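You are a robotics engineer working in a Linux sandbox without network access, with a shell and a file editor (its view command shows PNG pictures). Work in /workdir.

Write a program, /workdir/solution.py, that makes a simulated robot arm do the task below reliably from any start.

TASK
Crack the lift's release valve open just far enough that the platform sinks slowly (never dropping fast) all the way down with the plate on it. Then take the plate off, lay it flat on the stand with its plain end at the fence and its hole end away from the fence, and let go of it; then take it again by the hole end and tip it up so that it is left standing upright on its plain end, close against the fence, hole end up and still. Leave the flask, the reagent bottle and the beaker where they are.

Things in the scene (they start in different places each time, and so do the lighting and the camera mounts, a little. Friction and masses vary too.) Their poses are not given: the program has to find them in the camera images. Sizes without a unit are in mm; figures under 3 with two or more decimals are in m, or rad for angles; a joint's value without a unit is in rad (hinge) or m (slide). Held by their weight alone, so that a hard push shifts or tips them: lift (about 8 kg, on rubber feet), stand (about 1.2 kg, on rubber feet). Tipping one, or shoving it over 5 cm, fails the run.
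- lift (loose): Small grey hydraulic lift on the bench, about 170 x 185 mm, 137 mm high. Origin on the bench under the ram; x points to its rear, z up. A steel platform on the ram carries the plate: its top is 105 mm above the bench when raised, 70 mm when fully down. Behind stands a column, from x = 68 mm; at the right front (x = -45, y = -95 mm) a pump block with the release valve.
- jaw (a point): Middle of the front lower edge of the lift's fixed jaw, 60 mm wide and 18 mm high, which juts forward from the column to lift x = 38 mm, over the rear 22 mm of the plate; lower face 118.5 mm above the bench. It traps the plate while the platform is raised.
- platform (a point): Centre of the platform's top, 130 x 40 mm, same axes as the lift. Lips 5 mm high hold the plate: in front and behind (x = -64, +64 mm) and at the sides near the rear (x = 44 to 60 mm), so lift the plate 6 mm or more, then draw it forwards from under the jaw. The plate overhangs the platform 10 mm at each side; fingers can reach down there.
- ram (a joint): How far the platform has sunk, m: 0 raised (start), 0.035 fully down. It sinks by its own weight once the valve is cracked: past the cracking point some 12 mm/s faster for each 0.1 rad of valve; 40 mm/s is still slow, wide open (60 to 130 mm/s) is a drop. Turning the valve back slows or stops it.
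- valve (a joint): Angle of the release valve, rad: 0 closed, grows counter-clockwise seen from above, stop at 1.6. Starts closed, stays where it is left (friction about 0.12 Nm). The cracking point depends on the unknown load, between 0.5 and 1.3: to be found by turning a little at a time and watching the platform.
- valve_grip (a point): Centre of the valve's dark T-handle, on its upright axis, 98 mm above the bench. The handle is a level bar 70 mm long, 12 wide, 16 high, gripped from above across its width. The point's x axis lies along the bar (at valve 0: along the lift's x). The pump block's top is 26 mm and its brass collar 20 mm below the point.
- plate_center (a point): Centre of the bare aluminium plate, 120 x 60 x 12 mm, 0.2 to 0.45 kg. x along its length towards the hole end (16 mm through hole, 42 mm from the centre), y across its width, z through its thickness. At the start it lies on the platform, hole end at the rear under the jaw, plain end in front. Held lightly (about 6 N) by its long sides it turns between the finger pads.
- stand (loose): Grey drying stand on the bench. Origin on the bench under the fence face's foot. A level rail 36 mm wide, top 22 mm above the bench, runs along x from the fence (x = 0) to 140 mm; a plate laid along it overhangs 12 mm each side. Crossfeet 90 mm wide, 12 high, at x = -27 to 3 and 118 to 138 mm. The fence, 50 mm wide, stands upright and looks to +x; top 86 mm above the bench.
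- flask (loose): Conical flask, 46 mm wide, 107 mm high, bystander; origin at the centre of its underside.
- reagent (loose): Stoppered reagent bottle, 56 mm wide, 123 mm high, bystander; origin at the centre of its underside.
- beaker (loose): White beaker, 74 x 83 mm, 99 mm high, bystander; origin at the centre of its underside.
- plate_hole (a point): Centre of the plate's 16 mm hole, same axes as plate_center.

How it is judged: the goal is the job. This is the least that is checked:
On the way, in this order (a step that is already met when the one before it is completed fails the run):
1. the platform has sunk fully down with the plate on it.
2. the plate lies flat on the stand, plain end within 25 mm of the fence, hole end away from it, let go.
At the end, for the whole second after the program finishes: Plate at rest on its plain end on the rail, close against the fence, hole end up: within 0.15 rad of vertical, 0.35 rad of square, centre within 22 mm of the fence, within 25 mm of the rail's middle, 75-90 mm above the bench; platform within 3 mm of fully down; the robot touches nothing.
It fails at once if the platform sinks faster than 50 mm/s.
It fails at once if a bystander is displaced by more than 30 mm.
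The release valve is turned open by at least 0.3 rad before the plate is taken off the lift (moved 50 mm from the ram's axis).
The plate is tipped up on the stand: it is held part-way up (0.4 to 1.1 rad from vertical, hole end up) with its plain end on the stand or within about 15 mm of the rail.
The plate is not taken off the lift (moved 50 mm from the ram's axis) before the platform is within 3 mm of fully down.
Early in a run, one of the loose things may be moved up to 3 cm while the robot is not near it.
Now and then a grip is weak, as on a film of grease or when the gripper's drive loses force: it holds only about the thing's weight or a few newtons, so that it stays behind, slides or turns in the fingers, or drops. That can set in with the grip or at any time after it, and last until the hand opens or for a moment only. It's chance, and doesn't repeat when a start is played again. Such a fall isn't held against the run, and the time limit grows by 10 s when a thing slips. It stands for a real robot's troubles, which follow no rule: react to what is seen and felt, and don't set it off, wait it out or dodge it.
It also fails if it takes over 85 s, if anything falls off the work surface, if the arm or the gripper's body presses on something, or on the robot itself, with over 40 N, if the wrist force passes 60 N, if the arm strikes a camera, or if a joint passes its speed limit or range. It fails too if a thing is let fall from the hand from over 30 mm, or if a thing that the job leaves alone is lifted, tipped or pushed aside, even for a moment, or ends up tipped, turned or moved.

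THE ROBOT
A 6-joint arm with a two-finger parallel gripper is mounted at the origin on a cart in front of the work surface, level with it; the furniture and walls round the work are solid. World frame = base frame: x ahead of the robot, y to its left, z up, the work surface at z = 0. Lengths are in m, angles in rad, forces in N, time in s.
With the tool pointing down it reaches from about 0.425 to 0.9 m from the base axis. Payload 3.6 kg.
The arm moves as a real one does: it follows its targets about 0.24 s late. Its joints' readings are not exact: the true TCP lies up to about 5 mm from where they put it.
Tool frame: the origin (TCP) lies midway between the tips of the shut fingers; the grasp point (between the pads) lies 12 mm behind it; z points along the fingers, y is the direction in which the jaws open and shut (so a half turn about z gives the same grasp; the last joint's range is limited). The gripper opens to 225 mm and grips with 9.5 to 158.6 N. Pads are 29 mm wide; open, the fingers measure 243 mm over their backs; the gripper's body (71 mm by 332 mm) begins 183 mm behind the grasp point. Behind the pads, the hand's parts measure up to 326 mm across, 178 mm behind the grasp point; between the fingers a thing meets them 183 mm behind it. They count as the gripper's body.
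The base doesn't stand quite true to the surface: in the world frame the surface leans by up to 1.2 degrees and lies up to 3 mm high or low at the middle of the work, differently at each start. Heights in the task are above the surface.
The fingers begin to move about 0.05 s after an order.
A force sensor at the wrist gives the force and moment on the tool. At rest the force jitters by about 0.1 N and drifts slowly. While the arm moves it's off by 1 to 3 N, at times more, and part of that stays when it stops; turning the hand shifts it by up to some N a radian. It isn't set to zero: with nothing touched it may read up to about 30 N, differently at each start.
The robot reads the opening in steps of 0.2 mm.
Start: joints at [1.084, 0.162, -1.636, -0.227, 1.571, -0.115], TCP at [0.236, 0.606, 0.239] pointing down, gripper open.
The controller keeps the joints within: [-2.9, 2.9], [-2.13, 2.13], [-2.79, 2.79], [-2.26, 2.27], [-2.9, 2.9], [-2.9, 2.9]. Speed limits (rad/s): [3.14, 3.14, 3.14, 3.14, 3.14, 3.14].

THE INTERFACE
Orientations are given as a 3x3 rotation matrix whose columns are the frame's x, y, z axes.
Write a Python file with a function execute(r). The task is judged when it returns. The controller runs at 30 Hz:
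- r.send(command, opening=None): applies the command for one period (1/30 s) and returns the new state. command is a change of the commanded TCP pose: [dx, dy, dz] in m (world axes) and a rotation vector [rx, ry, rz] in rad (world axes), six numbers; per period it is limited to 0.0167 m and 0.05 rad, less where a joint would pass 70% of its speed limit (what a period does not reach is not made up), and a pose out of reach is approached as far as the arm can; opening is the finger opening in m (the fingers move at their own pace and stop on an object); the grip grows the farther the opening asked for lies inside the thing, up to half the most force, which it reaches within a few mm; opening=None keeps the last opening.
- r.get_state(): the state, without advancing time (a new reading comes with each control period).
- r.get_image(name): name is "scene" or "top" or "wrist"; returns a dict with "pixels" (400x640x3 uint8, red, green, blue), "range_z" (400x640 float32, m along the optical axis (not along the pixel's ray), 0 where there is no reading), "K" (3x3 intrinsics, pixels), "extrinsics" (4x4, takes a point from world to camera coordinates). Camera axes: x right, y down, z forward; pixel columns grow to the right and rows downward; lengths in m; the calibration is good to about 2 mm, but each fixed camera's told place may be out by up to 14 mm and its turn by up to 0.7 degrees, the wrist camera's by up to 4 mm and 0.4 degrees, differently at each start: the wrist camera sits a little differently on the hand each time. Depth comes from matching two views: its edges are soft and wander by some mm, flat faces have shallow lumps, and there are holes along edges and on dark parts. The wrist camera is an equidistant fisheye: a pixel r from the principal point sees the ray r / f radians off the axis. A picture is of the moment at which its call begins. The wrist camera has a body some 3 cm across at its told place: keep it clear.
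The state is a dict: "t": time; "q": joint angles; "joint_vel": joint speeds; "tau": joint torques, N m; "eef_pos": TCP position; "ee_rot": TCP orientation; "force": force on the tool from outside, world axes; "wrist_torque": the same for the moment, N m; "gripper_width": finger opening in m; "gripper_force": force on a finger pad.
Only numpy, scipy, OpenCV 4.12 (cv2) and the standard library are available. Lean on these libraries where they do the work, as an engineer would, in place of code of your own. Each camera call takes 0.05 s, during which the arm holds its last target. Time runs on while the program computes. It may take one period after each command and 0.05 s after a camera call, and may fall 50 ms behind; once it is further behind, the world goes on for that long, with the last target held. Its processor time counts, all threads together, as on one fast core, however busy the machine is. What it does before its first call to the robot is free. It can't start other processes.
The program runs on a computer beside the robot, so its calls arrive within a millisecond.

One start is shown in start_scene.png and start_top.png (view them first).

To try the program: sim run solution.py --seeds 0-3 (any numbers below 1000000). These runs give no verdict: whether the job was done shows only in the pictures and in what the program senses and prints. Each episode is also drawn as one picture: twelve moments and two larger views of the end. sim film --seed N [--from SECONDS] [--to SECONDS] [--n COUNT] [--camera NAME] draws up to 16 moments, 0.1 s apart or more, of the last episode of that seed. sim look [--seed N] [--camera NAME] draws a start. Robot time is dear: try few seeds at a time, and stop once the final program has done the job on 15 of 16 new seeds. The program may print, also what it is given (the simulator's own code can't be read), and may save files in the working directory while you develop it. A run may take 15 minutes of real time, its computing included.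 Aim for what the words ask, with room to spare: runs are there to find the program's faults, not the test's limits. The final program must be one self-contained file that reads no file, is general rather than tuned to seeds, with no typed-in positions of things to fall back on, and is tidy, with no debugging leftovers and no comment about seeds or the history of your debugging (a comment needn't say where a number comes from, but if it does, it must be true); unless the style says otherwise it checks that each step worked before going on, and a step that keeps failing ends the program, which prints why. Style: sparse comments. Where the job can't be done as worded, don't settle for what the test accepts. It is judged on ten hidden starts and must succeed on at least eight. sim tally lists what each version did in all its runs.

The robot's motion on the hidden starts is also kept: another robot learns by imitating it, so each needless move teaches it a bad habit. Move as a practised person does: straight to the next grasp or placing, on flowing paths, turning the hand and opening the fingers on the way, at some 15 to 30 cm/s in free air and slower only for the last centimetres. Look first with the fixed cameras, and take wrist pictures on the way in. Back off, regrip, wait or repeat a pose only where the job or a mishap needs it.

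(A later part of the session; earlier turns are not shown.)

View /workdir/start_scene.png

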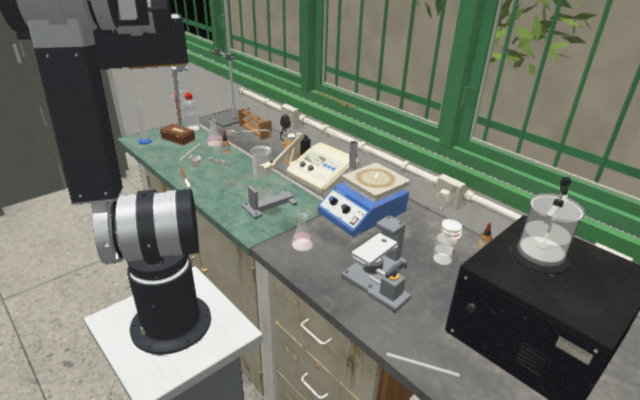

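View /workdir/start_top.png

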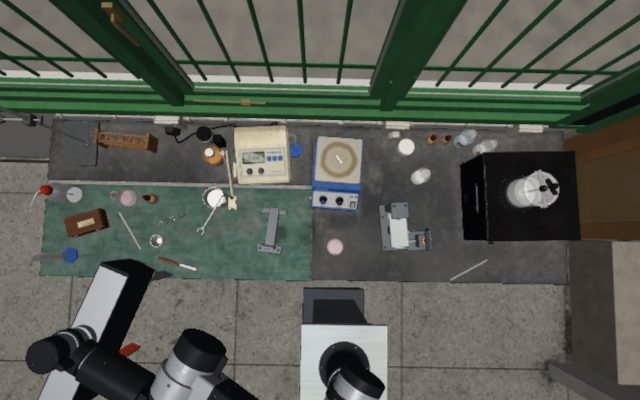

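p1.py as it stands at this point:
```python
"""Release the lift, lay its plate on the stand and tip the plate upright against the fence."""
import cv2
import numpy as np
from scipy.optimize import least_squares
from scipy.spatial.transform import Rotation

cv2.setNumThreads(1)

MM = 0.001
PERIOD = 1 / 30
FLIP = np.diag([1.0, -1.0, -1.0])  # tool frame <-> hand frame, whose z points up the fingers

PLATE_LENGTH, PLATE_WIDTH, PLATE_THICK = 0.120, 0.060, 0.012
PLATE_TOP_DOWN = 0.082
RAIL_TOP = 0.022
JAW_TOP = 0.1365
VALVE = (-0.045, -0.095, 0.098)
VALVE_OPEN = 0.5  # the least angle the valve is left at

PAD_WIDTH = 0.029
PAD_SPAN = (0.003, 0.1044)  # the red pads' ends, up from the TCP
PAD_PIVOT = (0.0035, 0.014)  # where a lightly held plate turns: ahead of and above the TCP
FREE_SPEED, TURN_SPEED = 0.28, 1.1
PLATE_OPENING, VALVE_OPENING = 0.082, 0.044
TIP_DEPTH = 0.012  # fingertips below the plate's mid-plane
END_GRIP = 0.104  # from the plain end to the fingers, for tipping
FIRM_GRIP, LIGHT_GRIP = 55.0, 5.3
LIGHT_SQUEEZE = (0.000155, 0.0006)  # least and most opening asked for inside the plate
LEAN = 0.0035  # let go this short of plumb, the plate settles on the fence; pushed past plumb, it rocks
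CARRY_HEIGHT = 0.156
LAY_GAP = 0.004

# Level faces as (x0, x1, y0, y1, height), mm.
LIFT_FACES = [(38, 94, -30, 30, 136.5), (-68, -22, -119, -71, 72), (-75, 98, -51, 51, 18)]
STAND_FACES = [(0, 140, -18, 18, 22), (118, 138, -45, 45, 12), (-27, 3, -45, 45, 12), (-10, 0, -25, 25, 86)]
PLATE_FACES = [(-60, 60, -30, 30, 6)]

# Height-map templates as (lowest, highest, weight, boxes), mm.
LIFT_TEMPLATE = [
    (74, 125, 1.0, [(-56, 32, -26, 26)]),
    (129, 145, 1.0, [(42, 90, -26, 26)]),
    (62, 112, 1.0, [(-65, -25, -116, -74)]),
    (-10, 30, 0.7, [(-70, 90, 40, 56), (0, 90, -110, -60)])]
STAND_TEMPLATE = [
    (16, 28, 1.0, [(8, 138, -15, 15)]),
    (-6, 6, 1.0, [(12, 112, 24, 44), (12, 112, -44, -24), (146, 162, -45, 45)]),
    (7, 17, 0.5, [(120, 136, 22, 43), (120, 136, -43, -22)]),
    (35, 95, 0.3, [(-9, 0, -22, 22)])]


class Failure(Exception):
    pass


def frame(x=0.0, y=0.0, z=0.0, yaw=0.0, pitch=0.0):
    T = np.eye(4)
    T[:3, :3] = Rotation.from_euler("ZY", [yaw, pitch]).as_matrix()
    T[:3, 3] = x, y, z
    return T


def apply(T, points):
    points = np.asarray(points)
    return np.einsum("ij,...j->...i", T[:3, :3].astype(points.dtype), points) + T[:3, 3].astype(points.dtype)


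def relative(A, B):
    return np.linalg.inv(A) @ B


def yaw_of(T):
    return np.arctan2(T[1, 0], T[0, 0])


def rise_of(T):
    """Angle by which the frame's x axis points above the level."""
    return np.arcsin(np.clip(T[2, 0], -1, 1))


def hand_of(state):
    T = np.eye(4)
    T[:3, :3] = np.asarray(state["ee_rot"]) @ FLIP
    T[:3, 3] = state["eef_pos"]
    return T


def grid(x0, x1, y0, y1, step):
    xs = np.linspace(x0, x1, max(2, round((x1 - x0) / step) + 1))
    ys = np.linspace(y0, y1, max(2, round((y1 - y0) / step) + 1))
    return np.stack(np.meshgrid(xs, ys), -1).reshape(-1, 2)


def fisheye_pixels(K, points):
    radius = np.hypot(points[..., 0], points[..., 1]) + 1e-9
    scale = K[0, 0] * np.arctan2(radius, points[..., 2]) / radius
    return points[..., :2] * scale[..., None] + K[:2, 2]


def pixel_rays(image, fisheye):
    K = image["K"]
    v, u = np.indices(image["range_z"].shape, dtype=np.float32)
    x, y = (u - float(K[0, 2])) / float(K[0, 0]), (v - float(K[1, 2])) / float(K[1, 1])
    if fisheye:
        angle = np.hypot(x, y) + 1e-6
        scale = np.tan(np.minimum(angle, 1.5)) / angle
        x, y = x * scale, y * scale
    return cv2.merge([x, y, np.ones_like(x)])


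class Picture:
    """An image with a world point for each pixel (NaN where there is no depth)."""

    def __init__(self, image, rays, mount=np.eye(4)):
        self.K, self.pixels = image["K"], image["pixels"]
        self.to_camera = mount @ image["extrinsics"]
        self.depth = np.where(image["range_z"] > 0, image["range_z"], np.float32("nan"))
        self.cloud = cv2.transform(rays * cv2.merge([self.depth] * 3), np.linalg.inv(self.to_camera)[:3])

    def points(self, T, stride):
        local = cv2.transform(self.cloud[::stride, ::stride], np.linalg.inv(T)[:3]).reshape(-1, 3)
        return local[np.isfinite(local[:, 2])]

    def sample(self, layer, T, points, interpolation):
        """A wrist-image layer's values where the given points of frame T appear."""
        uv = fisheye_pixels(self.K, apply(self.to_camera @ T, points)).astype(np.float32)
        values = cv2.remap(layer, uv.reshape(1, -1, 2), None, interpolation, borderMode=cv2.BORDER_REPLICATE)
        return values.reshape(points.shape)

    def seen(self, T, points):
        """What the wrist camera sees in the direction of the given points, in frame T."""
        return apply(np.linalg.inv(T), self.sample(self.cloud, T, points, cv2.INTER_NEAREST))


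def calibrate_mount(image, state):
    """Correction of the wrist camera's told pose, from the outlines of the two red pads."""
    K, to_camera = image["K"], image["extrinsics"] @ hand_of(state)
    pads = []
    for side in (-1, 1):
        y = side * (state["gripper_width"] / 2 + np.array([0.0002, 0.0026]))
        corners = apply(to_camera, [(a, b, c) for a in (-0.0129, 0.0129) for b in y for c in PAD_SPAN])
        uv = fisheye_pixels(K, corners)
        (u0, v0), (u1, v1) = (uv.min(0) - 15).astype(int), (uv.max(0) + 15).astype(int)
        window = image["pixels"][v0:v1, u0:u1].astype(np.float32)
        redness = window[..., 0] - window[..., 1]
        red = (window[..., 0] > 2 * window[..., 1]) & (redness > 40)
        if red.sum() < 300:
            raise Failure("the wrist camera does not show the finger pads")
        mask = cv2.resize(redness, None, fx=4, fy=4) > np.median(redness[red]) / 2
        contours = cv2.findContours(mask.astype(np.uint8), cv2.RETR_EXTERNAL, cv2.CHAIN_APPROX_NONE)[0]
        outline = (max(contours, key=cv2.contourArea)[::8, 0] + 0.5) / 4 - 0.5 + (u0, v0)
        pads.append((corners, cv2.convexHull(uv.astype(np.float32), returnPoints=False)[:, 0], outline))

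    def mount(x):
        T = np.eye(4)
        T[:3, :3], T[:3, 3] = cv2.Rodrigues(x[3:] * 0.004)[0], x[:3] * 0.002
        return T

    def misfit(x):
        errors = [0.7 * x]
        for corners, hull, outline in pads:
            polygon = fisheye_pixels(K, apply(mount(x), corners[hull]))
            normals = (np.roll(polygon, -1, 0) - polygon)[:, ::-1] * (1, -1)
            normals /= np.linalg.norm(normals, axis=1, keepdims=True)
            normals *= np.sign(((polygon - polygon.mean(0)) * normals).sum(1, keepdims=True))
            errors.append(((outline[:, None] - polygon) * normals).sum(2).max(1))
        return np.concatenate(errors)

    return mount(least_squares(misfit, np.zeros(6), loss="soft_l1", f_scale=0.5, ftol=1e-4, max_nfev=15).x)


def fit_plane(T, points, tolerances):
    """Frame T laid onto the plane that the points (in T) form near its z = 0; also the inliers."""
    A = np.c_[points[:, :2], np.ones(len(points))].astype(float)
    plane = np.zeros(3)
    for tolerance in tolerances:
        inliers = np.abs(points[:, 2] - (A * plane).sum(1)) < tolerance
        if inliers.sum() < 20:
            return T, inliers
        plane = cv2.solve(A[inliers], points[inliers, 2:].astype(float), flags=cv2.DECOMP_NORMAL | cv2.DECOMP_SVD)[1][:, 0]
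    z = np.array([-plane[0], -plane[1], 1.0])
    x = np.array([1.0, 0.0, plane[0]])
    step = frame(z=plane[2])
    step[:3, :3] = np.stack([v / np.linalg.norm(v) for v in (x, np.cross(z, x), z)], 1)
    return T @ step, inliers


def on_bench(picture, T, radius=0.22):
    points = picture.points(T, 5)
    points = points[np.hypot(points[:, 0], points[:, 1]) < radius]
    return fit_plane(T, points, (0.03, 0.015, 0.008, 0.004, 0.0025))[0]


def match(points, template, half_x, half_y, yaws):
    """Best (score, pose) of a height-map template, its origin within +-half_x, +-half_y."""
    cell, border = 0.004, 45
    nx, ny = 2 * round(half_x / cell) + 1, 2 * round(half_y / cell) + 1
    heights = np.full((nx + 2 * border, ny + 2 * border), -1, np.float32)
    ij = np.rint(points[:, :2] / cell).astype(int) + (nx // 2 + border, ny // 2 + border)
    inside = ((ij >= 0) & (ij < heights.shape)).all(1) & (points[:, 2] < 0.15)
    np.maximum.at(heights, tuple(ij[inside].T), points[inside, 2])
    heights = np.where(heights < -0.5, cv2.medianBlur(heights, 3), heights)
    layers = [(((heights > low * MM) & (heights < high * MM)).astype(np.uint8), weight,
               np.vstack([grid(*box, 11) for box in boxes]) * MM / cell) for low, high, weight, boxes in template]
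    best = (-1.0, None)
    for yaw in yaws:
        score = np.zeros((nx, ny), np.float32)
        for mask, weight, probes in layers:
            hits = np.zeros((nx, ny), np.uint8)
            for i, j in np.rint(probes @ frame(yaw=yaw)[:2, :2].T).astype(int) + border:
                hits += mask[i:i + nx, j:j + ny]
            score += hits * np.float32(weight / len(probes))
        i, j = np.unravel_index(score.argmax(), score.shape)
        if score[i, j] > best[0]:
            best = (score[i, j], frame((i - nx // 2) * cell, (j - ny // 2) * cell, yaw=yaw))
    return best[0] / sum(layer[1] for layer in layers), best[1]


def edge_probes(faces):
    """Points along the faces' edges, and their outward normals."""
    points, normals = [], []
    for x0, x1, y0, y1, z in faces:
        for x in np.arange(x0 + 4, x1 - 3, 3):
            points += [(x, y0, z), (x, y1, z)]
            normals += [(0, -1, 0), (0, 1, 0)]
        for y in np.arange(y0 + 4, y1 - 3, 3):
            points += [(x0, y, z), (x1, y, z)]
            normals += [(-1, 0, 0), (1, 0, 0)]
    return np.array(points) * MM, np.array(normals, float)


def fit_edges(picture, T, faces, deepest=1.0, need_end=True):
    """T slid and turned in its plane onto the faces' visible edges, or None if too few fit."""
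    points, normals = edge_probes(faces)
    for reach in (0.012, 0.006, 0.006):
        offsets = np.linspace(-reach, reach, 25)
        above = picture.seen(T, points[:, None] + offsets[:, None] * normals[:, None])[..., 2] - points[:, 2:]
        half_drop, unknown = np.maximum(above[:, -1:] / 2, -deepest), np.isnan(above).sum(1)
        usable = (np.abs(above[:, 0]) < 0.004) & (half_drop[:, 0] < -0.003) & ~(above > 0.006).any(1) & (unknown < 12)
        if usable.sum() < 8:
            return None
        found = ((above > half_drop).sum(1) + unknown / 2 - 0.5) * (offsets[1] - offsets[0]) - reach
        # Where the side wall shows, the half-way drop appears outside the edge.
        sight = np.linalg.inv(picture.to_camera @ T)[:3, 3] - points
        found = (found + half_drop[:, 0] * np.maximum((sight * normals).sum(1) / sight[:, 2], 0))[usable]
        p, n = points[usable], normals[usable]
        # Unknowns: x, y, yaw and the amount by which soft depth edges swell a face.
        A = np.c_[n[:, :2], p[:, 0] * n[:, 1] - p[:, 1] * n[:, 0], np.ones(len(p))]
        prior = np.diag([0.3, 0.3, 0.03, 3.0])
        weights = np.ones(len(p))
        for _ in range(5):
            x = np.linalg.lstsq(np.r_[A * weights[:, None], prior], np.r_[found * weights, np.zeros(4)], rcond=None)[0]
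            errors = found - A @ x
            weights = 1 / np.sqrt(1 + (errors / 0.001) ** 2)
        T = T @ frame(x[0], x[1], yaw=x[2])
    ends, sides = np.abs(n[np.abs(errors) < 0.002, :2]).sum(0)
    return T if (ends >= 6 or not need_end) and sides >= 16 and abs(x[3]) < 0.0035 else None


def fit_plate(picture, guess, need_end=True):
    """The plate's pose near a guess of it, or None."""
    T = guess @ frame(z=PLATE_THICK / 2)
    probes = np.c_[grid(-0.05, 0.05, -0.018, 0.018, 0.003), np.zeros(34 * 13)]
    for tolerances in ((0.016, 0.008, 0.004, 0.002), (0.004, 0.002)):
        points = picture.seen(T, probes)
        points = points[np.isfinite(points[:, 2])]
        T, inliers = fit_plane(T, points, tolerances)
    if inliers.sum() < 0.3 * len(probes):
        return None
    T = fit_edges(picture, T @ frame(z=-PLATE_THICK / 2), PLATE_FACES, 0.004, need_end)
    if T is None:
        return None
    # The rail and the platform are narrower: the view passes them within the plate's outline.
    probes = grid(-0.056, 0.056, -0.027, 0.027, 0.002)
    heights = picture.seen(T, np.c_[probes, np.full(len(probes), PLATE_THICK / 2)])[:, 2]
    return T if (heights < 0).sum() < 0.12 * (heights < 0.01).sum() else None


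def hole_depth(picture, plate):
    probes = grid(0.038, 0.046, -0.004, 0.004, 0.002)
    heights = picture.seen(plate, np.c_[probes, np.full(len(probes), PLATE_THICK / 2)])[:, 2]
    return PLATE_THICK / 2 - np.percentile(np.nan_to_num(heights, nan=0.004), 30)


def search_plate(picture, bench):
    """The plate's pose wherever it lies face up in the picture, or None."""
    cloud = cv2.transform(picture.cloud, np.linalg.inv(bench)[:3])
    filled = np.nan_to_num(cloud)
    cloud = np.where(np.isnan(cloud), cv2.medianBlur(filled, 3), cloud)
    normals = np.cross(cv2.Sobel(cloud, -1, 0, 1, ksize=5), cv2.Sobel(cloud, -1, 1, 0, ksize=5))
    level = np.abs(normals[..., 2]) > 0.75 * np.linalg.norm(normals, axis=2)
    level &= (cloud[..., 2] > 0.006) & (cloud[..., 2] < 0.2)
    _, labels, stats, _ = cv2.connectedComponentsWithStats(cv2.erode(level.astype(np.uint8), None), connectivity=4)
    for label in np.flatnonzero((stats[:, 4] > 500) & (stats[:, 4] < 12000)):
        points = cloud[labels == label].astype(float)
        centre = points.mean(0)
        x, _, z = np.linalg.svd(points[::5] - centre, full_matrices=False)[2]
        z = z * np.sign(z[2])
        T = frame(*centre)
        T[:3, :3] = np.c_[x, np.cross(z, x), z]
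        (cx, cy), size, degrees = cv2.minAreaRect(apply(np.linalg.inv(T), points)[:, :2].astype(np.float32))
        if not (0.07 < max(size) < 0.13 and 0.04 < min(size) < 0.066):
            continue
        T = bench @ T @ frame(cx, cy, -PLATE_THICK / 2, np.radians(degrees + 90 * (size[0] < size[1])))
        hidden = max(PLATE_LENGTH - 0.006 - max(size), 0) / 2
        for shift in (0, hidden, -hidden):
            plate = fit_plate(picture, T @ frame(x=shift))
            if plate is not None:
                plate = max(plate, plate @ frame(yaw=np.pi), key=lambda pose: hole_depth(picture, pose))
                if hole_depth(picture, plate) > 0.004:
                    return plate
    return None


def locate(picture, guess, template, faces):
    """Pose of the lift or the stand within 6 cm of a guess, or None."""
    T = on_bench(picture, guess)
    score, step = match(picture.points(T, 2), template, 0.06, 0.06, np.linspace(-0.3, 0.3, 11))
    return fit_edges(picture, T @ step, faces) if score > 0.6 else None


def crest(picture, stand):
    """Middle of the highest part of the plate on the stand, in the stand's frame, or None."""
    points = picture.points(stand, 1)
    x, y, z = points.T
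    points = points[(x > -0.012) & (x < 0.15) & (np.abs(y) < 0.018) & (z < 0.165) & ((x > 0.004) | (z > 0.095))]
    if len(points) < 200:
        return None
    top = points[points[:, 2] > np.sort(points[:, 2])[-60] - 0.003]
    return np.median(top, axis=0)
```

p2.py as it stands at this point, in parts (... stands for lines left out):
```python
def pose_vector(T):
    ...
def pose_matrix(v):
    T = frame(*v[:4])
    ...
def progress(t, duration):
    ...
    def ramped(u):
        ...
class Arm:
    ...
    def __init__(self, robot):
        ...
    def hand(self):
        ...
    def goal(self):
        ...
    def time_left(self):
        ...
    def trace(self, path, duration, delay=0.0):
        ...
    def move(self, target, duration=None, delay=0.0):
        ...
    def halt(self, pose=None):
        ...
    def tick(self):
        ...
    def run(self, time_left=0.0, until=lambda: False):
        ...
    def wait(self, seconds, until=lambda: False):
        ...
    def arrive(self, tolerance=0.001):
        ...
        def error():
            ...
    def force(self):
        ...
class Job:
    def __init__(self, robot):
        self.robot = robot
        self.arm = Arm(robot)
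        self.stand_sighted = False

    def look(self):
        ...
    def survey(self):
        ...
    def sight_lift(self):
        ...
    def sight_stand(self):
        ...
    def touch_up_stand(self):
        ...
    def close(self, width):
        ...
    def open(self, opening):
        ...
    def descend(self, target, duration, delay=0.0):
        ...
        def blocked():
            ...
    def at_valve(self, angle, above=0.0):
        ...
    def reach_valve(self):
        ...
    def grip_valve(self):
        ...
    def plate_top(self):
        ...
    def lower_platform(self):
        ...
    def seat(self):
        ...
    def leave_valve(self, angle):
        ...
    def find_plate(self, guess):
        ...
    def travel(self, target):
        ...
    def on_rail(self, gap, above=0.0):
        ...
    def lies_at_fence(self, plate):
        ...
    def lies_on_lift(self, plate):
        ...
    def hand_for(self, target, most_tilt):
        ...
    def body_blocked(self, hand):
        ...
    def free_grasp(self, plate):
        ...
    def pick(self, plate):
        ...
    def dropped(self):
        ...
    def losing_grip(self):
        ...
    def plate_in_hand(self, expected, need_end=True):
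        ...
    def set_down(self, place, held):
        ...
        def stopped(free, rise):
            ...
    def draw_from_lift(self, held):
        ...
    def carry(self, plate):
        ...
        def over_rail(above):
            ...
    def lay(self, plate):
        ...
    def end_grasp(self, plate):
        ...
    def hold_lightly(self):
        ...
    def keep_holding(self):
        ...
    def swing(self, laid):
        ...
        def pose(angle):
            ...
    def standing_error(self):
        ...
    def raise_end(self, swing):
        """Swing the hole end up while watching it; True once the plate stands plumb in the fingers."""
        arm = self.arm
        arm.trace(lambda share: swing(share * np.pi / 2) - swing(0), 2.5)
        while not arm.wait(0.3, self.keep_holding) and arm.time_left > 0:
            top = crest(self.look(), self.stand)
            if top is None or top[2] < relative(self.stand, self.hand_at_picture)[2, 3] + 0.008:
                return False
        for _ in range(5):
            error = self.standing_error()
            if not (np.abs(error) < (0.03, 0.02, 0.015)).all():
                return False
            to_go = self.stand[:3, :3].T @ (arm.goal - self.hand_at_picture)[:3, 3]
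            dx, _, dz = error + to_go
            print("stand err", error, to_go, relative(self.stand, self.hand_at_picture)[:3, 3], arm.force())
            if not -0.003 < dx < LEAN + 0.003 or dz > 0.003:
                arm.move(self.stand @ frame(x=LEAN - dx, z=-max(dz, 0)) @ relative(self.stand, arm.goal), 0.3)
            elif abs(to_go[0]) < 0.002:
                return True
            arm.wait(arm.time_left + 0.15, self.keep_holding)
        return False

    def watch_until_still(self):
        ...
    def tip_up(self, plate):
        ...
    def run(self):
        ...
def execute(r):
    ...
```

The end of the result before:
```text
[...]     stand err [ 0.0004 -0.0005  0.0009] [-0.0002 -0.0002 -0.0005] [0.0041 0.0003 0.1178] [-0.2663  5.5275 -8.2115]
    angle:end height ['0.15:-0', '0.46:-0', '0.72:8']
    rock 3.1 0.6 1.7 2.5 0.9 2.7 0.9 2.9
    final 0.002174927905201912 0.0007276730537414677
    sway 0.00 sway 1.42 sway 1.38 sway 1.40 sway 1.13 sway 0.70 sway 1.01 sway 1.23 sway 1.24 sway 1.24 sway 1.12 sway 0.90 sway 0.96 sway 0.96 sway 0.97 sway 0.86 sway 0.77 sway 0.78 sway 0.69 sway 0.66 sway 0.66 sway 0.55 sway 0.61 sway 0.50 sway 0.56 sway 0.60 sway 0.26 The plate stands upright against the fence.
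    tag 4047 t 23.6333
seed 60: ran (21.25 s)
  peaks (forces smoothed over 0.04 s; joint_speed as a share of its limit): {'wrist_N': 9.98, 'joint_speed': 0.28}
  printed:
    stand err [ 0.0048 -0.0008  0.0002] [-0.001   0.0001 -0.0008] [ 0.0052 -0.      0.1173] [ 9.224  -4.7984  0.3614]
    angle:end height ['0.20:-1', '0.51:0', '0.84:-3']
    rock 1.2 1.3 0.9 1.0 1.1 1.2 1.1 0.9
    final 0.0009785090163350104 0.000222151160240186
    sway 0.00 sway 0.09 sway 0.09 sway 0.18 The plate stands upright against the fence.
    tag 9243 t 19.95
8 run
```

```bash
cd /workdir; python3 - <<'E'
import re
s=open('p1.py').read().replace("LEAN = 0.0035","LEAN = 0.005");open('p1.py','w').write(s)
s=open('p2.py').read()
s=s.replace("if not -0.003 < dx < LEAN + 0.003 or","if not -0.003 < dx < LEAN + 0.002 or")
s=re.sub(r' *print\("(stand err|final|sway|plate %).*\n','',s)
s=s.replace("        self.stand_sighted = False\n","        self.lift = self.stand = self.clutter = None\n        self.rays = self.mount = self.picture = self.hand_at_picture = None\n        self.stand_sighted = False\n")
s=s.replace("            (t0, h0)","            (t0, h0)")
open('p2.py','w').write(s)
E
cat p1.py p2.py > solution.py; sed -n '1,60p;290,800p' solution.py
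```

```text
"""Release the lift, lay its plate on the stand and tip the plate upright against the fence."""
import cv2
import numpy as np
from scipy.optimize import least_squares
from scipy.spatial.transform import Rotation

cv2.setNumThreads(1)

MM = 0.001
PERIOD = 1 / 30
FLIP = np.diag([1.0, -1.0, -1.0])  # tool frame <-> hand frame, whose z points up the fingers

PLATE_LENGTH, PLATE_WIDTH, PLATE_THICK = 0.120, 0.060, 0.012
PLATE_TOP_DOWN = 0.082
RAIL_TOP = 0.022
JAW_TOP = 0.1365
VALVE = (-0.045, -0.095, 0.098)
VALVE_OPEN = 0.5  # the least angle the valve is left at

PAD_WIDTH = 0.029
PAD_SPAN = (0.003, 0.1044)  # the red pads' ends, up from the TCP
PAD_PIVOT = (0.0035, 0.014)  # where a lightly held plate turns: ahead of and above the TCP
FREE_SPEED, TURN_SPEED = 0.28, 1.1
PLATE_OPENING, VALVE_OPENING = 0.082, 0.044
TIP_DEPTH = 0.012  # fingertips below the plate's mid-plane
END_GRIP = 0.104  # from the plain end to the fingers, for tipping
FIRM_GRIP, LIGHT_GRIP = 55.0, 5.3
LIGHT_SQUEEZE = (0.000155, 0.0006)  # least and most opening asked for inside the plate
LEAN = 0.005  # let go this short of plumb, the plate settles on the fence; pushed past plumb, it rocks
CARRY_HEIGHT = 0.156
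LAY_GAP = 0.004

# Level faces as (x0, x1, y0, y1, height), mm.
LIFT_FACES = [(38, 94, -30, 30, 136.5), (-68, -22, -119, -71, 72), (-75, 98, -51, 51, 18)]
STAND_FACES = [(0, 140, -18, 18, 22), (118, 138, -45, 45, 12), (-27, 3, -45, 45, 12), (-10, 0, -25, 25, 86)]
PLATE_FACES = [(-60, 60, -30, 30, 6)]

# Height-map templates as (lowest, highest, weight, boxes), mm.
LIFT_TEMPLATE = [
    (74, 125, 1.0, [(-56, 32, -26, 26)]),
    (129, 145, 1.0, [(42, 90, -26, 26)]),
    (62, 112, 1.0, [(-65, -25, -116, -74)]),
    (-10, 30, 0.7, [(-70, 90, 40, 56), (0, 90, -110, -60)])]
STAND_TEMPLATE = [
    (16, 28, 1.0, [(8, 138, -15, 15)]),
    (-6, 6, 1.0, [(12, 112, 24, 44), (12, 112, -44, -24), (146, 162, -45, 45)]),
    (7, 17, 0.5, [(120, 136, 22, 43), (120, 136, -43, -22)]),
    (35, 95, 0.3, [(-9, 0, -22, 22)])]


class Failure(Exception):
    pass


def frame(x=0.0, y=0.0, z=0.0, yaw=0.0, pitch=0.0):
    T = np.eye(4)
    T[:3, :3] = Rotation.from_euler("ZY", [yaw, pitch]).as_matrix()
    T[:3, 3] = x, y, z
    return T

    level = np.abs(normals[..., 2]) > 0.75 * np.linalg.norm(normals, axis=2)
    level &= (cloud[..., 2] > 0.006) & (cloud[..., 2] < 0.2)
    _, labels, stats, _ = cv2.connectedComponentsWithStats(cv2.erode(level.astype(np.uint8), None), connectivity=4)
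    for label in np.flatnonzero((stats[:, 4] > 500) & (stats[:, 4] < 12000)):
        points = cloud[labels == label].astype(float)
        centre = points.mean(0)
        x, _, z = np.linalg.svd(points[::5] - centre, full_matrices=False)[2]
        z = z * np.sign(z[2])
        T = frame(*centre)
        T[:3, :3] = np.c_[x, np.cross(z, x), z]
        (cx, cy), size, degrees = cv2.minAreaRect(apply(np.linalg.inv(T), points)[:, :2].astype(np.float32))
        if not (0.07 < max(size) < 0.13 and 0.04 < min(size) < 0.066):
            continue
        T = bench @ T @ frame(cx, cy, -PLATE_THICK / 2, np.radians(degrees + 90 * (size[0] < size[1])))
        hidden = max(PLATE_LENGTH - 0.006 - max(size), 0) / 2
        for shift in (0, hidden, -hidden):
            plate = fit_plate(picture, T @ frame(x=shift))
            if plate is not None:
                plate = max(plate, plate @ frame(yaw=np.pi), key=lambda pose: hole_depth(picture, pose))
                if hole_depth(picture, plate) > 0.004:
                    return plate
    return None


def locate(picture, guess, template, faces):
    """Pose of the lift or the stand within 6 cm of a guess, or None."""
    T = on_bench(picture, guess)
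    score, step = match(picture.points(T, 2), template, 0.06, 0.06, np.linspace(-0.3, 0.3, 11))
    return fit_edges(picture, T @ step, faces) if score > 0.6 else None


def crest(picture, stand):
    """Middle of the highest part of the plate on the stand, in the stand's frame, or None."""
    points = picture.points(stand, 1)
    x, y, z = points.T
    points = points[(x > -0.012) & (x < 0.15) & (np.abs(y) < 0.018) & (z < 0.165) & ((x > 0.004) | (z > 0.095))]
    if len(points) < 200:
        return None
    top = points[points[:, 2] > np.sort(points[:, 2])[-60] - 0.003]
    return np.median(top, axis=0)


def pose_vector(T):
    """Hand pose as x, y, z, yaw and the two components of its tilt."""
    axis = np.cross((0, 0, 1), T[:3, 2])
    tilt = axis / np.sinc(np.arcsin(min(np.linalg.norm(axis), 1)) / np.pi)
    return np.r_[T[:3, 3], yaw_of(cv2.Rodrigues(-tilt)[0] @ T[:3, :3]), tilt[:2]]


def pose_matrix(v):
    T = frame(*v[:4])
    T[:3, :3] = cv2.Rodrigues(np.r_[v[4:], 0])[0] @ T[:3, :3]
    return T


def progress(t, duration):
    """Share of a stroke done at time t: cosine ramps either side of a steady speed."""
    ramp = min(duration / 2, 0.5)

    def ramped(u):
        u = max(u, 0)
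        return u - ramp / 2 if u > ramp else (u - ramp / np.pi * np.sin(np.pi * u / ramp)) / 2

    return (ramped(t) - ramped(t - duration + ramp)) / (duration - ramp)


class Arm:
    """Drives the hand along a sum of overlapping strokes, which blend into one flowing path."""

    def __init__(self, robot):
        self.robot = robot
        self.state = robot.get_state()
        self.sent = hand_of(self.state)
        self.base = pose_vector(self.sent)
        self.strokes = []
        self.clock = 0.0
        self.opening = None

    @property
    def hand(self):
        return hand_of(self.state)

    @property
    def goal(self):
        return pose_matrix(self.base + sum(path(1.0) for _, _, path in self.strokes))

    @property
    def time_left(self):
        return max([start + duration - self.clock for start, duration, _ in self.strokes], default=0.0)

    def trace(self, path, duration, delay=0.0):
        self.strokes.append((self.clock + delay, duration, path))

    def move(self, target, duration=None, delay=0.0):
        step = pose_vector(target) - pose_vector(self.goal)
        if duration is None:
            cruise = max(np.linalg.norm(step[:3]) / FREE_SPEED, np.linalg.norm(step[3:]) / TURN_SPEED)
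            duration = cruise + 0.5 if cruise > 0.5 else max(np.sqrt(2 * cruise), 0.3)
        self.trace(lambda share: share * step, duration, delay)
        return duration

    def halt(self, pose=None):
        self.base, self.strokes = pose_vector(self.sent if pose is None else pose), []

    def tick(self):
        self.clock += min(self.robot.get_state()["t"] - self.state["t"], 0.06) + PERIOD
        self.base = self.base + sum(path(1.0) for start, duration, path in self.strokes if start + duration <= self.clock)
        self.strokes = [stroke for stroke in self.strokes if stroke[0] + stroke[1] > self.clock]
        target = pose_matrix(self.base + sum(path(progress(self.clock - start, duration))
                                             for start, duration, path in self.strokes))
        shift = target[:3, 3] - self.sent[:3, 3]
        turn = cv2.Rodrigues(target[:3, :3] @ self.sent[:3, :3].T)[0][:, 0]
        share = 1 / max(1, np.linalg.norm(shift) / 0.014, np.linalg.norm(turn) / 0.046)
        self.sent[:3, 3] += share * shift
        self.sent[:3, :3] = Rotation.from_rotvec(share * turn).as_matrix() @ self.sent[:3, :3]
        self.state = self.robot.send(share * np.r_[shift, turn], self.opening)

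    def run(self, time_left=0.0, until=lambda: False):
        """Carry on until the strokes have this long to go; True if `until` came true first."""
        while self.time_left > time_left:
            self.tick()
            if until():
                return True
        return False

    def wait(self, seconds, until=lambda: False):
        end = self.clock + seconds
        while self.clock < end:
            self.tick()
            if until():
                return True
        return False

    def arrive(self, tolerance=0.001):
        """Finish the strokes and let the hand catch up; make up any travel the controller dropped."""
        def error():
            return np.linalg.norm(self.hand[:3, 3] - self.sent[:3, 3])

        self.run()
        if self.wait(0.8, lambda: error() < tolerance) or error() < 0.003:
            return
        target, self.sent = self.goal, self.hand
        self.halt()
        self.move(target)
        self.run()
        if not self.wait(0.8, lambda: error() < 0.003):
            raise Failure("the hand does not reach its target")

    def force(self):
        return np.asarray(self.state["force"])


class Job:
    def __init__(self, robot):
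        self.robot = robot
        self.arm = Arm(robot)
        self.lift = self.stand = self.clutter = None
        self.rays = self.mount = self.picture = self.hand_at_picture = None
        self.stand_sighted = False

    def look(self):
        self.hand_at_picture = hand_of(self.robot.get_state())
        self.picture = Picture(self.robot.get_image("wrist"), self.rays, self.mount)
        self.arm.tick()
        return self.picture

    def survey(self):
        image = self.robot.get_image("top")
        top = Picture(image, pixel_rays(image, False))
        bench = on_bench(top, frame(x=0.55), radius=0.5)
        points = top.points(bench, 1)
        poses = []
        for name, template in (("lift", LIFT_TEMPLATE), ("stand", STAND_TEMPLATE)):
            score, pose = match(points, template, 0.24, 0.5, np.linspace(-0.8, 0.8, 17))
            if score < 0.55:
                raise Failure(f"the {name} is not in the top picture")
            poses.append(bench @ pose)
        self.lift, self.stand = poses
        self.clutter = apply(bench, points[(points[:, 2] > 0.11) & (points[:, 2] < 0.42) & (np.abs(points[:, 0]) < 0.3)])
        image = self.robot.get_image("wrist")
        self.rays, self.mount = pixel_rays(image, True), calibrate_mount(image, self.arm.state)

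    def sight_lift(self):
        for _ in range(4):
            pose = locate(self.look(), self.lift, LIFT_TEMPLATE, LIFT_FACES)
            if pose is not None:
                self.lift = pose
                return
            self.arm.wait(0.1)
        raise Failure("the wrist camera does not find the lift")

    def sight_stand(self):
        pose = locate(self.picture, self.stand, STAND_TEMPLATE, STAND_FACES)
        if pose is not None:
            self.stand, self.stand_sighted = pose, True

    def touch_up_stand(self):
        """Refresh the stand's pose from close by, where the plate may hide most of it."""
        self.stand = on_bench(self.picture, self.stand)
        pose = fit_edges(self.picture, self.stand, STAND_FACES)
        if pose is not None:
            x, y = relative(self.stand, pose @ frame(x=0.13))[:2, 3]
            self.stand = self.stand @ frame(x - 0.13, y)

    def close(self, width):
        """Shut the fingers on a thing of this width; True if they hold it firmly."""
        arm = self.arm
        arm.opening = width - 0.006
        firm = arm.wait(0.7, lambda: arm.state["gripper_force"] > FIRM_GRIP)
        return firm and abs(arm.state["gripper_width"] - width) < 0.005

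    def open(self, opening):
        arm = self.arm
        arm.opening = opening
        clear = min(arm.state["gripper_width"] + 0.008, opening - 0.002)
        if not arm.wait(1.5, lambda: arm.state["gripper_width"] > clear):
            raise Failure("the fingers do not open")

    def descend(self, target, duration, delay=0.0):
        """Bring the open fingers down round a thing; False, and back off, if they land on something."""
        arm = self.arm
        free = arm.force()[2]
        arm.move(target, duration, delay)

        def blocked():
            return arm.force()[2] - free > 12

        if not (arm.run(until=blocked) or arm.wait(0.15, blocked)):
            arm.arrive(0.003)
            return True
        arm.halt(arm.hand)
        arm.move(frame(z=0.04) @ arm.hand)
        arm.arrive(0.003)
        return False

    # The valve

    def at_valve(self, angle, above=0.0):
        return self.lift @ frame(VALVE[0], VALVE[1], VALVE[2] - 0.009 + above, angle)

    def reach_valve(self):
        arm = self.arm
        arm.opening = VALVE_OPENING
        arm.move(self.at_valve(0, 0.09))
        arm.run(time_left=0.55)
        self.sight_lift()
        arm.move(self.at_valve(0, 0.09), 0.5)
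        arm.move(self.at_valve(0, 0.035), 0.7, delay=0.2)
        arm.run(time_left=0.35)
        for _ in range(2):
            self.sight_lift()
            arm.move(self.at_valve(0, 0.035), 0.35)
            if self.descend(self.at_valve(0), 0.7, delay=0.1):
                return
        raise Failure("the fingers cannot get down round the valve handle")

    def grip_valve(self):
        for _ in range(3):
            if self.close(0.012):
                self.arm.wait(0.06)
                return self.arm.state["gripper_width"]
            self.open(0.03)
        raise Failure("the valve handle cannot be gripped")

    def plate_top(self):
        """Height of the plate's top on the lift, measured against the jaw's."""
        picture = self.look()
        levels = []
        for x0, x1, z in ((-0.03, 0.02, 0.1), (0.048, 0.066, JAW_TOP)):
            probes = grid(x0, x1, -0.012, 0.012, 0.002)
            seen = picture.seen(self.lift, np.c_[probes, np.full(len(probes), z)])[:, 2]
            seen = seen[np.abs(seen - z) < 0.025]
            if len(seen) < 30:
                raise Failure("the plate on the lift is out of sight")
            levels.append(np.median(seen))
        return levels[0] - levels[1] + JAW_TOP

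    def lower_platform(self):
        """Turn the valve a little at a time, from shut, and only while the platform is hardly sinking."""
        arm = self.arm
        bar = self.grip_valve()
        angle, regrips, heights = 0.0, 0, []
        deadline = arm.clock + 30
        while arm.clock < deadline:
            heights = heights[-2:] + [(arm.clock, self.plate_top())]
            (t0, h0), (t1, h1) = heights[0], heights[-1]
            speed = (h0 - h1) / max(t1 - t0, PERIOD)
            down = h1 < PLATE_TOP_DOWN + 0.0012
            lag = (arm.state["gripper_width"] - bar) / PAD_WIDTH  # a handle left behind pries the pads apart
            if lag > 0.06:
                regrips += 1
                if regrips > 3:
                    raise Failure("the valve handle keeps slipping in the fingers")
                angle = max(yaw_of(relative(self.lift, arm.hand)) - lag, 0)
                arm.halt()
                arm.move(self.at_valve(angle), 0.4)
                self.open(VALVE_OPENING)
                arm.arrive()
                arm.wait(0.25)
                self.grip_valve()
                heights = []
            elif down and angle >= VALVE_OPEN:
                return angle
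            elif down:
                print(f"The platform was down with the valve at {angle:.2f} rad: opening it to {VALVE_OPEN} rad.")
                arm.move(self.at_valve(VALVE_OPEN), 0.4 + 1.2 * (VALVE_OPEN - angle))
                angle = VALVE_OPEN
                arm.run()
            else:
                if speed > 0.034:
                    angle = max(angle - 0.04, 0)
                elif speed < 0.005 and len(heights) > 1:
                    angle = min(angle + 0.04, 1.55)
                arm.move(self.at_valve(angle), 0.4)
                arm.wait(t1 + 0.19 - arm.clock)
        raise Failure("the platform does not go down")

    def seat(self):
        return self.lift @ frame(z=PLATE_TOP_DOWN - PLATE_THICK / 2)

    def leave_valve(self, angle):
        arm = self.arm
        arm.run()
        self.open(VALVE_OPENING)
        arm.move(self.at_valve(angle, 0.04), 0.5)
        arm.run(time_left=0.15)
        arm.move(self.seat() @ frame(z=0.045), 1.3)
        arm.run(time_left=0.85)
        arm.opening = PLATE_OPENING
        arm.run(time_left=0.2)

    # Finding and carrying the plate

    def find_plate(self, guess):
        """Look from where the hand is; if the plate is not in sight, from higher up over the work."""
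        arm = self.arm
        views = [frame(z=0.06) @ arm.hand]
        views += [frame(F[0, 3] - 0.04, F[1, 3], 0.24) for F in (arm.hand, self.stand, self.lift)]
        for view in [None] + views:
            if view is not None:
                self.travel(view)
                arm.run()
            picture = self.look()
            for pose in (guess, self.seat(), self.on_rail(0.01), None):
                plate = search_plate(picture, self.stand) if pose is None else fit_plate(picture, pose)
                if plate is not None:
                    return plate
        raise Failure("the plate is not to be found lying face up")

    def travel(self, target):
        """Start towards a hand pose, by way of the carrying height unless it is close."""
        arm = self.arm
        if np.linalg.norm((target - arm.goal)[:2, 3]) > 0.07:
            rise = CARRY_HEIGHT - arm.goal[2, 3]
            if rise > 0:
                arm.move(frame(z=rise) @ arm.goal)
                arm.run(time_left=0.25)
            arm.move(frame(z=max(CARRY_HEIGHT - target[2, 3], 0)) @ target)
            arm.run(time_left=0.25)
        arm.move(target)

    def on_rail(self, gap, above=0.0):
        return self.stand @ frame(x=PLATE_LENGTH / 2 + gap, z=RAIL_TOP + PLATE_THICK / 2 + above)

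    def lies_at_fence(self, plate):
        off = relative(self.on_rail(0.008), plate)
        return (np.abs(off[:3, 3]) < (0.01, 0.008, 0.004)).all() and abs(yaw_of(off)) < 0.1 and off[2, 2] > 0.997

    def lies_on_lift(self, plate):
        off = relative(self.seat(), plate)
        return (np.abs(off[:3, 3]) < (0.03, 0.015, 0.015)).all() and abs(yaw_of(off)) < 0.3

    def hand_for(self, target, most_tilt):
        """The hand pose nearest to the target that leans no more than this."""
        v = pose_vector(target)
        v[4:] /= max(1, np.linalg.norm(v[4:]) / most_tilt)
        return pose_matrix(v)

    def body_blocked(self, hand):
        x, y, z = apply(np.linalg.inv(hand), self.clutter).T
        return ((np.abs(x) < 0.045) & (np.abs(y) < 0.176) & (z > 0.19)).sum() > 15

    def free_grasp(self, plate):
        """Hand pose on a fallen plate: near its middle, where the fingers have room at its sides."""
        points = self.picture.points(plate, 1)
        in_hand = apply(relative(self.hand_at_picture, plate), points)
        beside = (np.abs(points[:, 1]) > 0.037) & (np.abs(points[:, 1]) < 0.054) & (points[:, 2] < 0.15)
        points = points[beside & ((in_hand[:, 2] < -0.01) | (np.abs(in_hand[:, 0]) > 0.04))]
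        options = []
        for x in np.linspace(-0.04, 0.04, 9):
            heights = np.sort(points[np.abs(points[:, 0] - x) < PAD_WIDTH / 2 + 0.003, 2])
            floor = heights[-25] if len(heights) > 60 else -PLATE_THICK / 2
            tips = max(floor + 0.0015, -TIP_DEPTH)
            options.append((max(tips, -0.004) + 0.08 * abs(x), x, tips))
        _, x, tips = min(options)
        if tips > 0.002:
            raise Failure("the plate lies where the fingers cannot get at its sides")
        if np.cos(yaw_of(plate) - np.arctan2(plate[1, 3], plate[0, 3])) < np.cos(2.8):
            raise Failure("the plate lies turned beyond the wrist's range")
        for most_tilt in (0.4, 0.2, 0.1, 0.02):
            grasp = self.hand_for(plate @ frame(x=x, z=tips), most_tilt)
            if not any(self.body_blocked(frame(z=z) @ grasp) for z in (0, 0.07, 0.14)):
                return grasp
        raise Failure("the plate lies where the gripper's body has no room")

    def pick(self, plate):
        """Grip the plate by its long sides; its pose in the hand, or None."""
        arm = self.arm
        grasp = plate @ frame(z=-TIP_DEPTH) if self.lies_on_lift(plate) else self.free_grasp(plate)
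        off = relative(grasp, arm.goal)
        if np.linalg.norm(off[:2, 3]) > 0.012 or abs(yaw_of(off)) > 0.15:
            arm.move(frame(z=max(grasp[2, 3] + 0.05 - arm.goal[2, 3], 0)) @ arm.goal)
            arm.run(time_left=0.15)
            self.travel(grasp @ frame(z=0.06))
            arm.run()
            closer = fit_plate(self.look(), plate)
            if closer is not None:
                plate, grasp = closer, closer @ relative(plate, grasp)
        if self.descend(grasp, 0.8) and self.close(PLATE_WIDTH):
            held = relative(arm.hand, plate)
            return frame(held[0, 3], 0, held[2, 3], pitch=-rise_of(held))
        self.open(PLATE_OPENING)
        return None

    def dropped(self):
        return self.arm.state["gripper_width"] < PLATE_WIDTH - 0.003

    def losing_grip(self):
        return self.arm.state["gripper_force"] < FIRM_GRIP

    def plate_in_hand(self, expected, need_end=True):
        picture = self.look()
        plate = fit_plate(picture, self.hand_at_picture @ expected, need_end)
        if plate is None:
            plate = search_plate(picture, self.stand)
        if plate is None:
            return None
        held = relative(self.hand_at_picture, plate)
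        return frame(held[0, 3], 0, held[2, 3], pitch=-rise_of(held))

    def set_down(self, place, held):
        """Lower the plate onto a place until its weight is felt to rest there."""
        arm = self.arm

        def stopped(free, rise):
            return lambda: self.dropped() or arm.force()[2] - free > rise

        arm.move(self.hand_for(frame(z=0.002) @ place @ np.linalg.inv(held), 0.3), 0.6)
        if not arm.wait(arm.time_left + 0.25, stopped(arm.force()[2], 15)):
            arm.move(frame(z=-0.02) @ arm.goal, 1.9)
            arm.run(until=stopped(arm.force()[2], 2.5))
        arm.halt(arm.hand)

    def draw_from_lift(self, held):
        """Lift the plate over the lips and out from under the jaw; if it slips, put it back."""
        arm = self.arm
        arm.move(self.lift @ frame(x=0.005, z=0.018) @ relative(self.lift, arm.goal), 0.5)
        arm.move(self.lift @ frame(x=-0.045) @ relative(self.lift, arm.goal), 0.6, delay=0.4)
        if not arm.run(time_left=0.05, until=self.losing_grip):
            arm.move(frame(z=CARRY_HEIGHT - 0.094) @ arm.goal, 0.6)
            arm.wait(0.08)
            now = self.plate_in_hand(held, need_end=False)
            if now is not None and not self.losing_grip():
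                slip = relative(held, now)
                if np.linalg.norm(slip[:3, 3]) < 0.005 and abs(rise_of(slip)) < 0.08:
                    return now
        arm.halt(arm.hand)
        if arm.wait(0.2, self.dropped):
            return None
        now = self.plate_in_hand(held, need_end=False)
        held = held if now is None else now
        x, _, z = relative(self.seat(), self.hand_at_picture @ held)[:3, 3]
        if z > 0.006:
            arm.move(self.hand_for(self.seat() @ frame(x=x, z=0.012) @ np.linalg.inv(held), 0.2), 0.4)
            arm.move(self.hand_for(self.seat() @ frame(z=0.012) @ np.linalg.inv(held), 0.2), 0.6, delay=0.2)
            if not arm.run(time_left=0.1, until=self.dropped):
                self.set_down(self.seat(), held)
        return None

    def carry(self, plate):
        """Take the plate to the stand and lay it there; True unless it was lost on the way."""
        arm = self.arm
        self.sight_stand()
        held = self.pick(plate)
        if held is None:
            return False
        height = CARRY_HEIGHT - RAIL_TOP - PLATE_THICK / 2
        off = relative(self.on_rail(0.03), plate)
        if self.lies_on_lift(plate):
            held = self.draw_from_lift(held)
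            if held is None:
                return False
        else:
            if (np.abs(off[:3, 3]) < (0.04, 0.03, 0.02)).all() and abs(yaw_of(off)) < 0.5:
                height = 0.025
            arm.move(frame(z=max(self.on_rail(0, height)[2, 3] - plate[2, 3], 0.02)) @ arm.goal)
            if arm.run(time_left=0.3, until=self.losing_grip):
                arm.halt(arm.hand)
                self.set_down(plate, held)
                return False

        def over_rail(above):
            return self.hand_for(self.on_rail(0.014, above) @ np.linalg.inv(held), 0.3)

        if arm.run(time_left=0.3, until=self.dropped):
            return False
        arm.move(over_rail(height))
        if arm.run(time_left=0.75, until=self.dropped):
            return False
        self.look()
        self.sight_stand()
```

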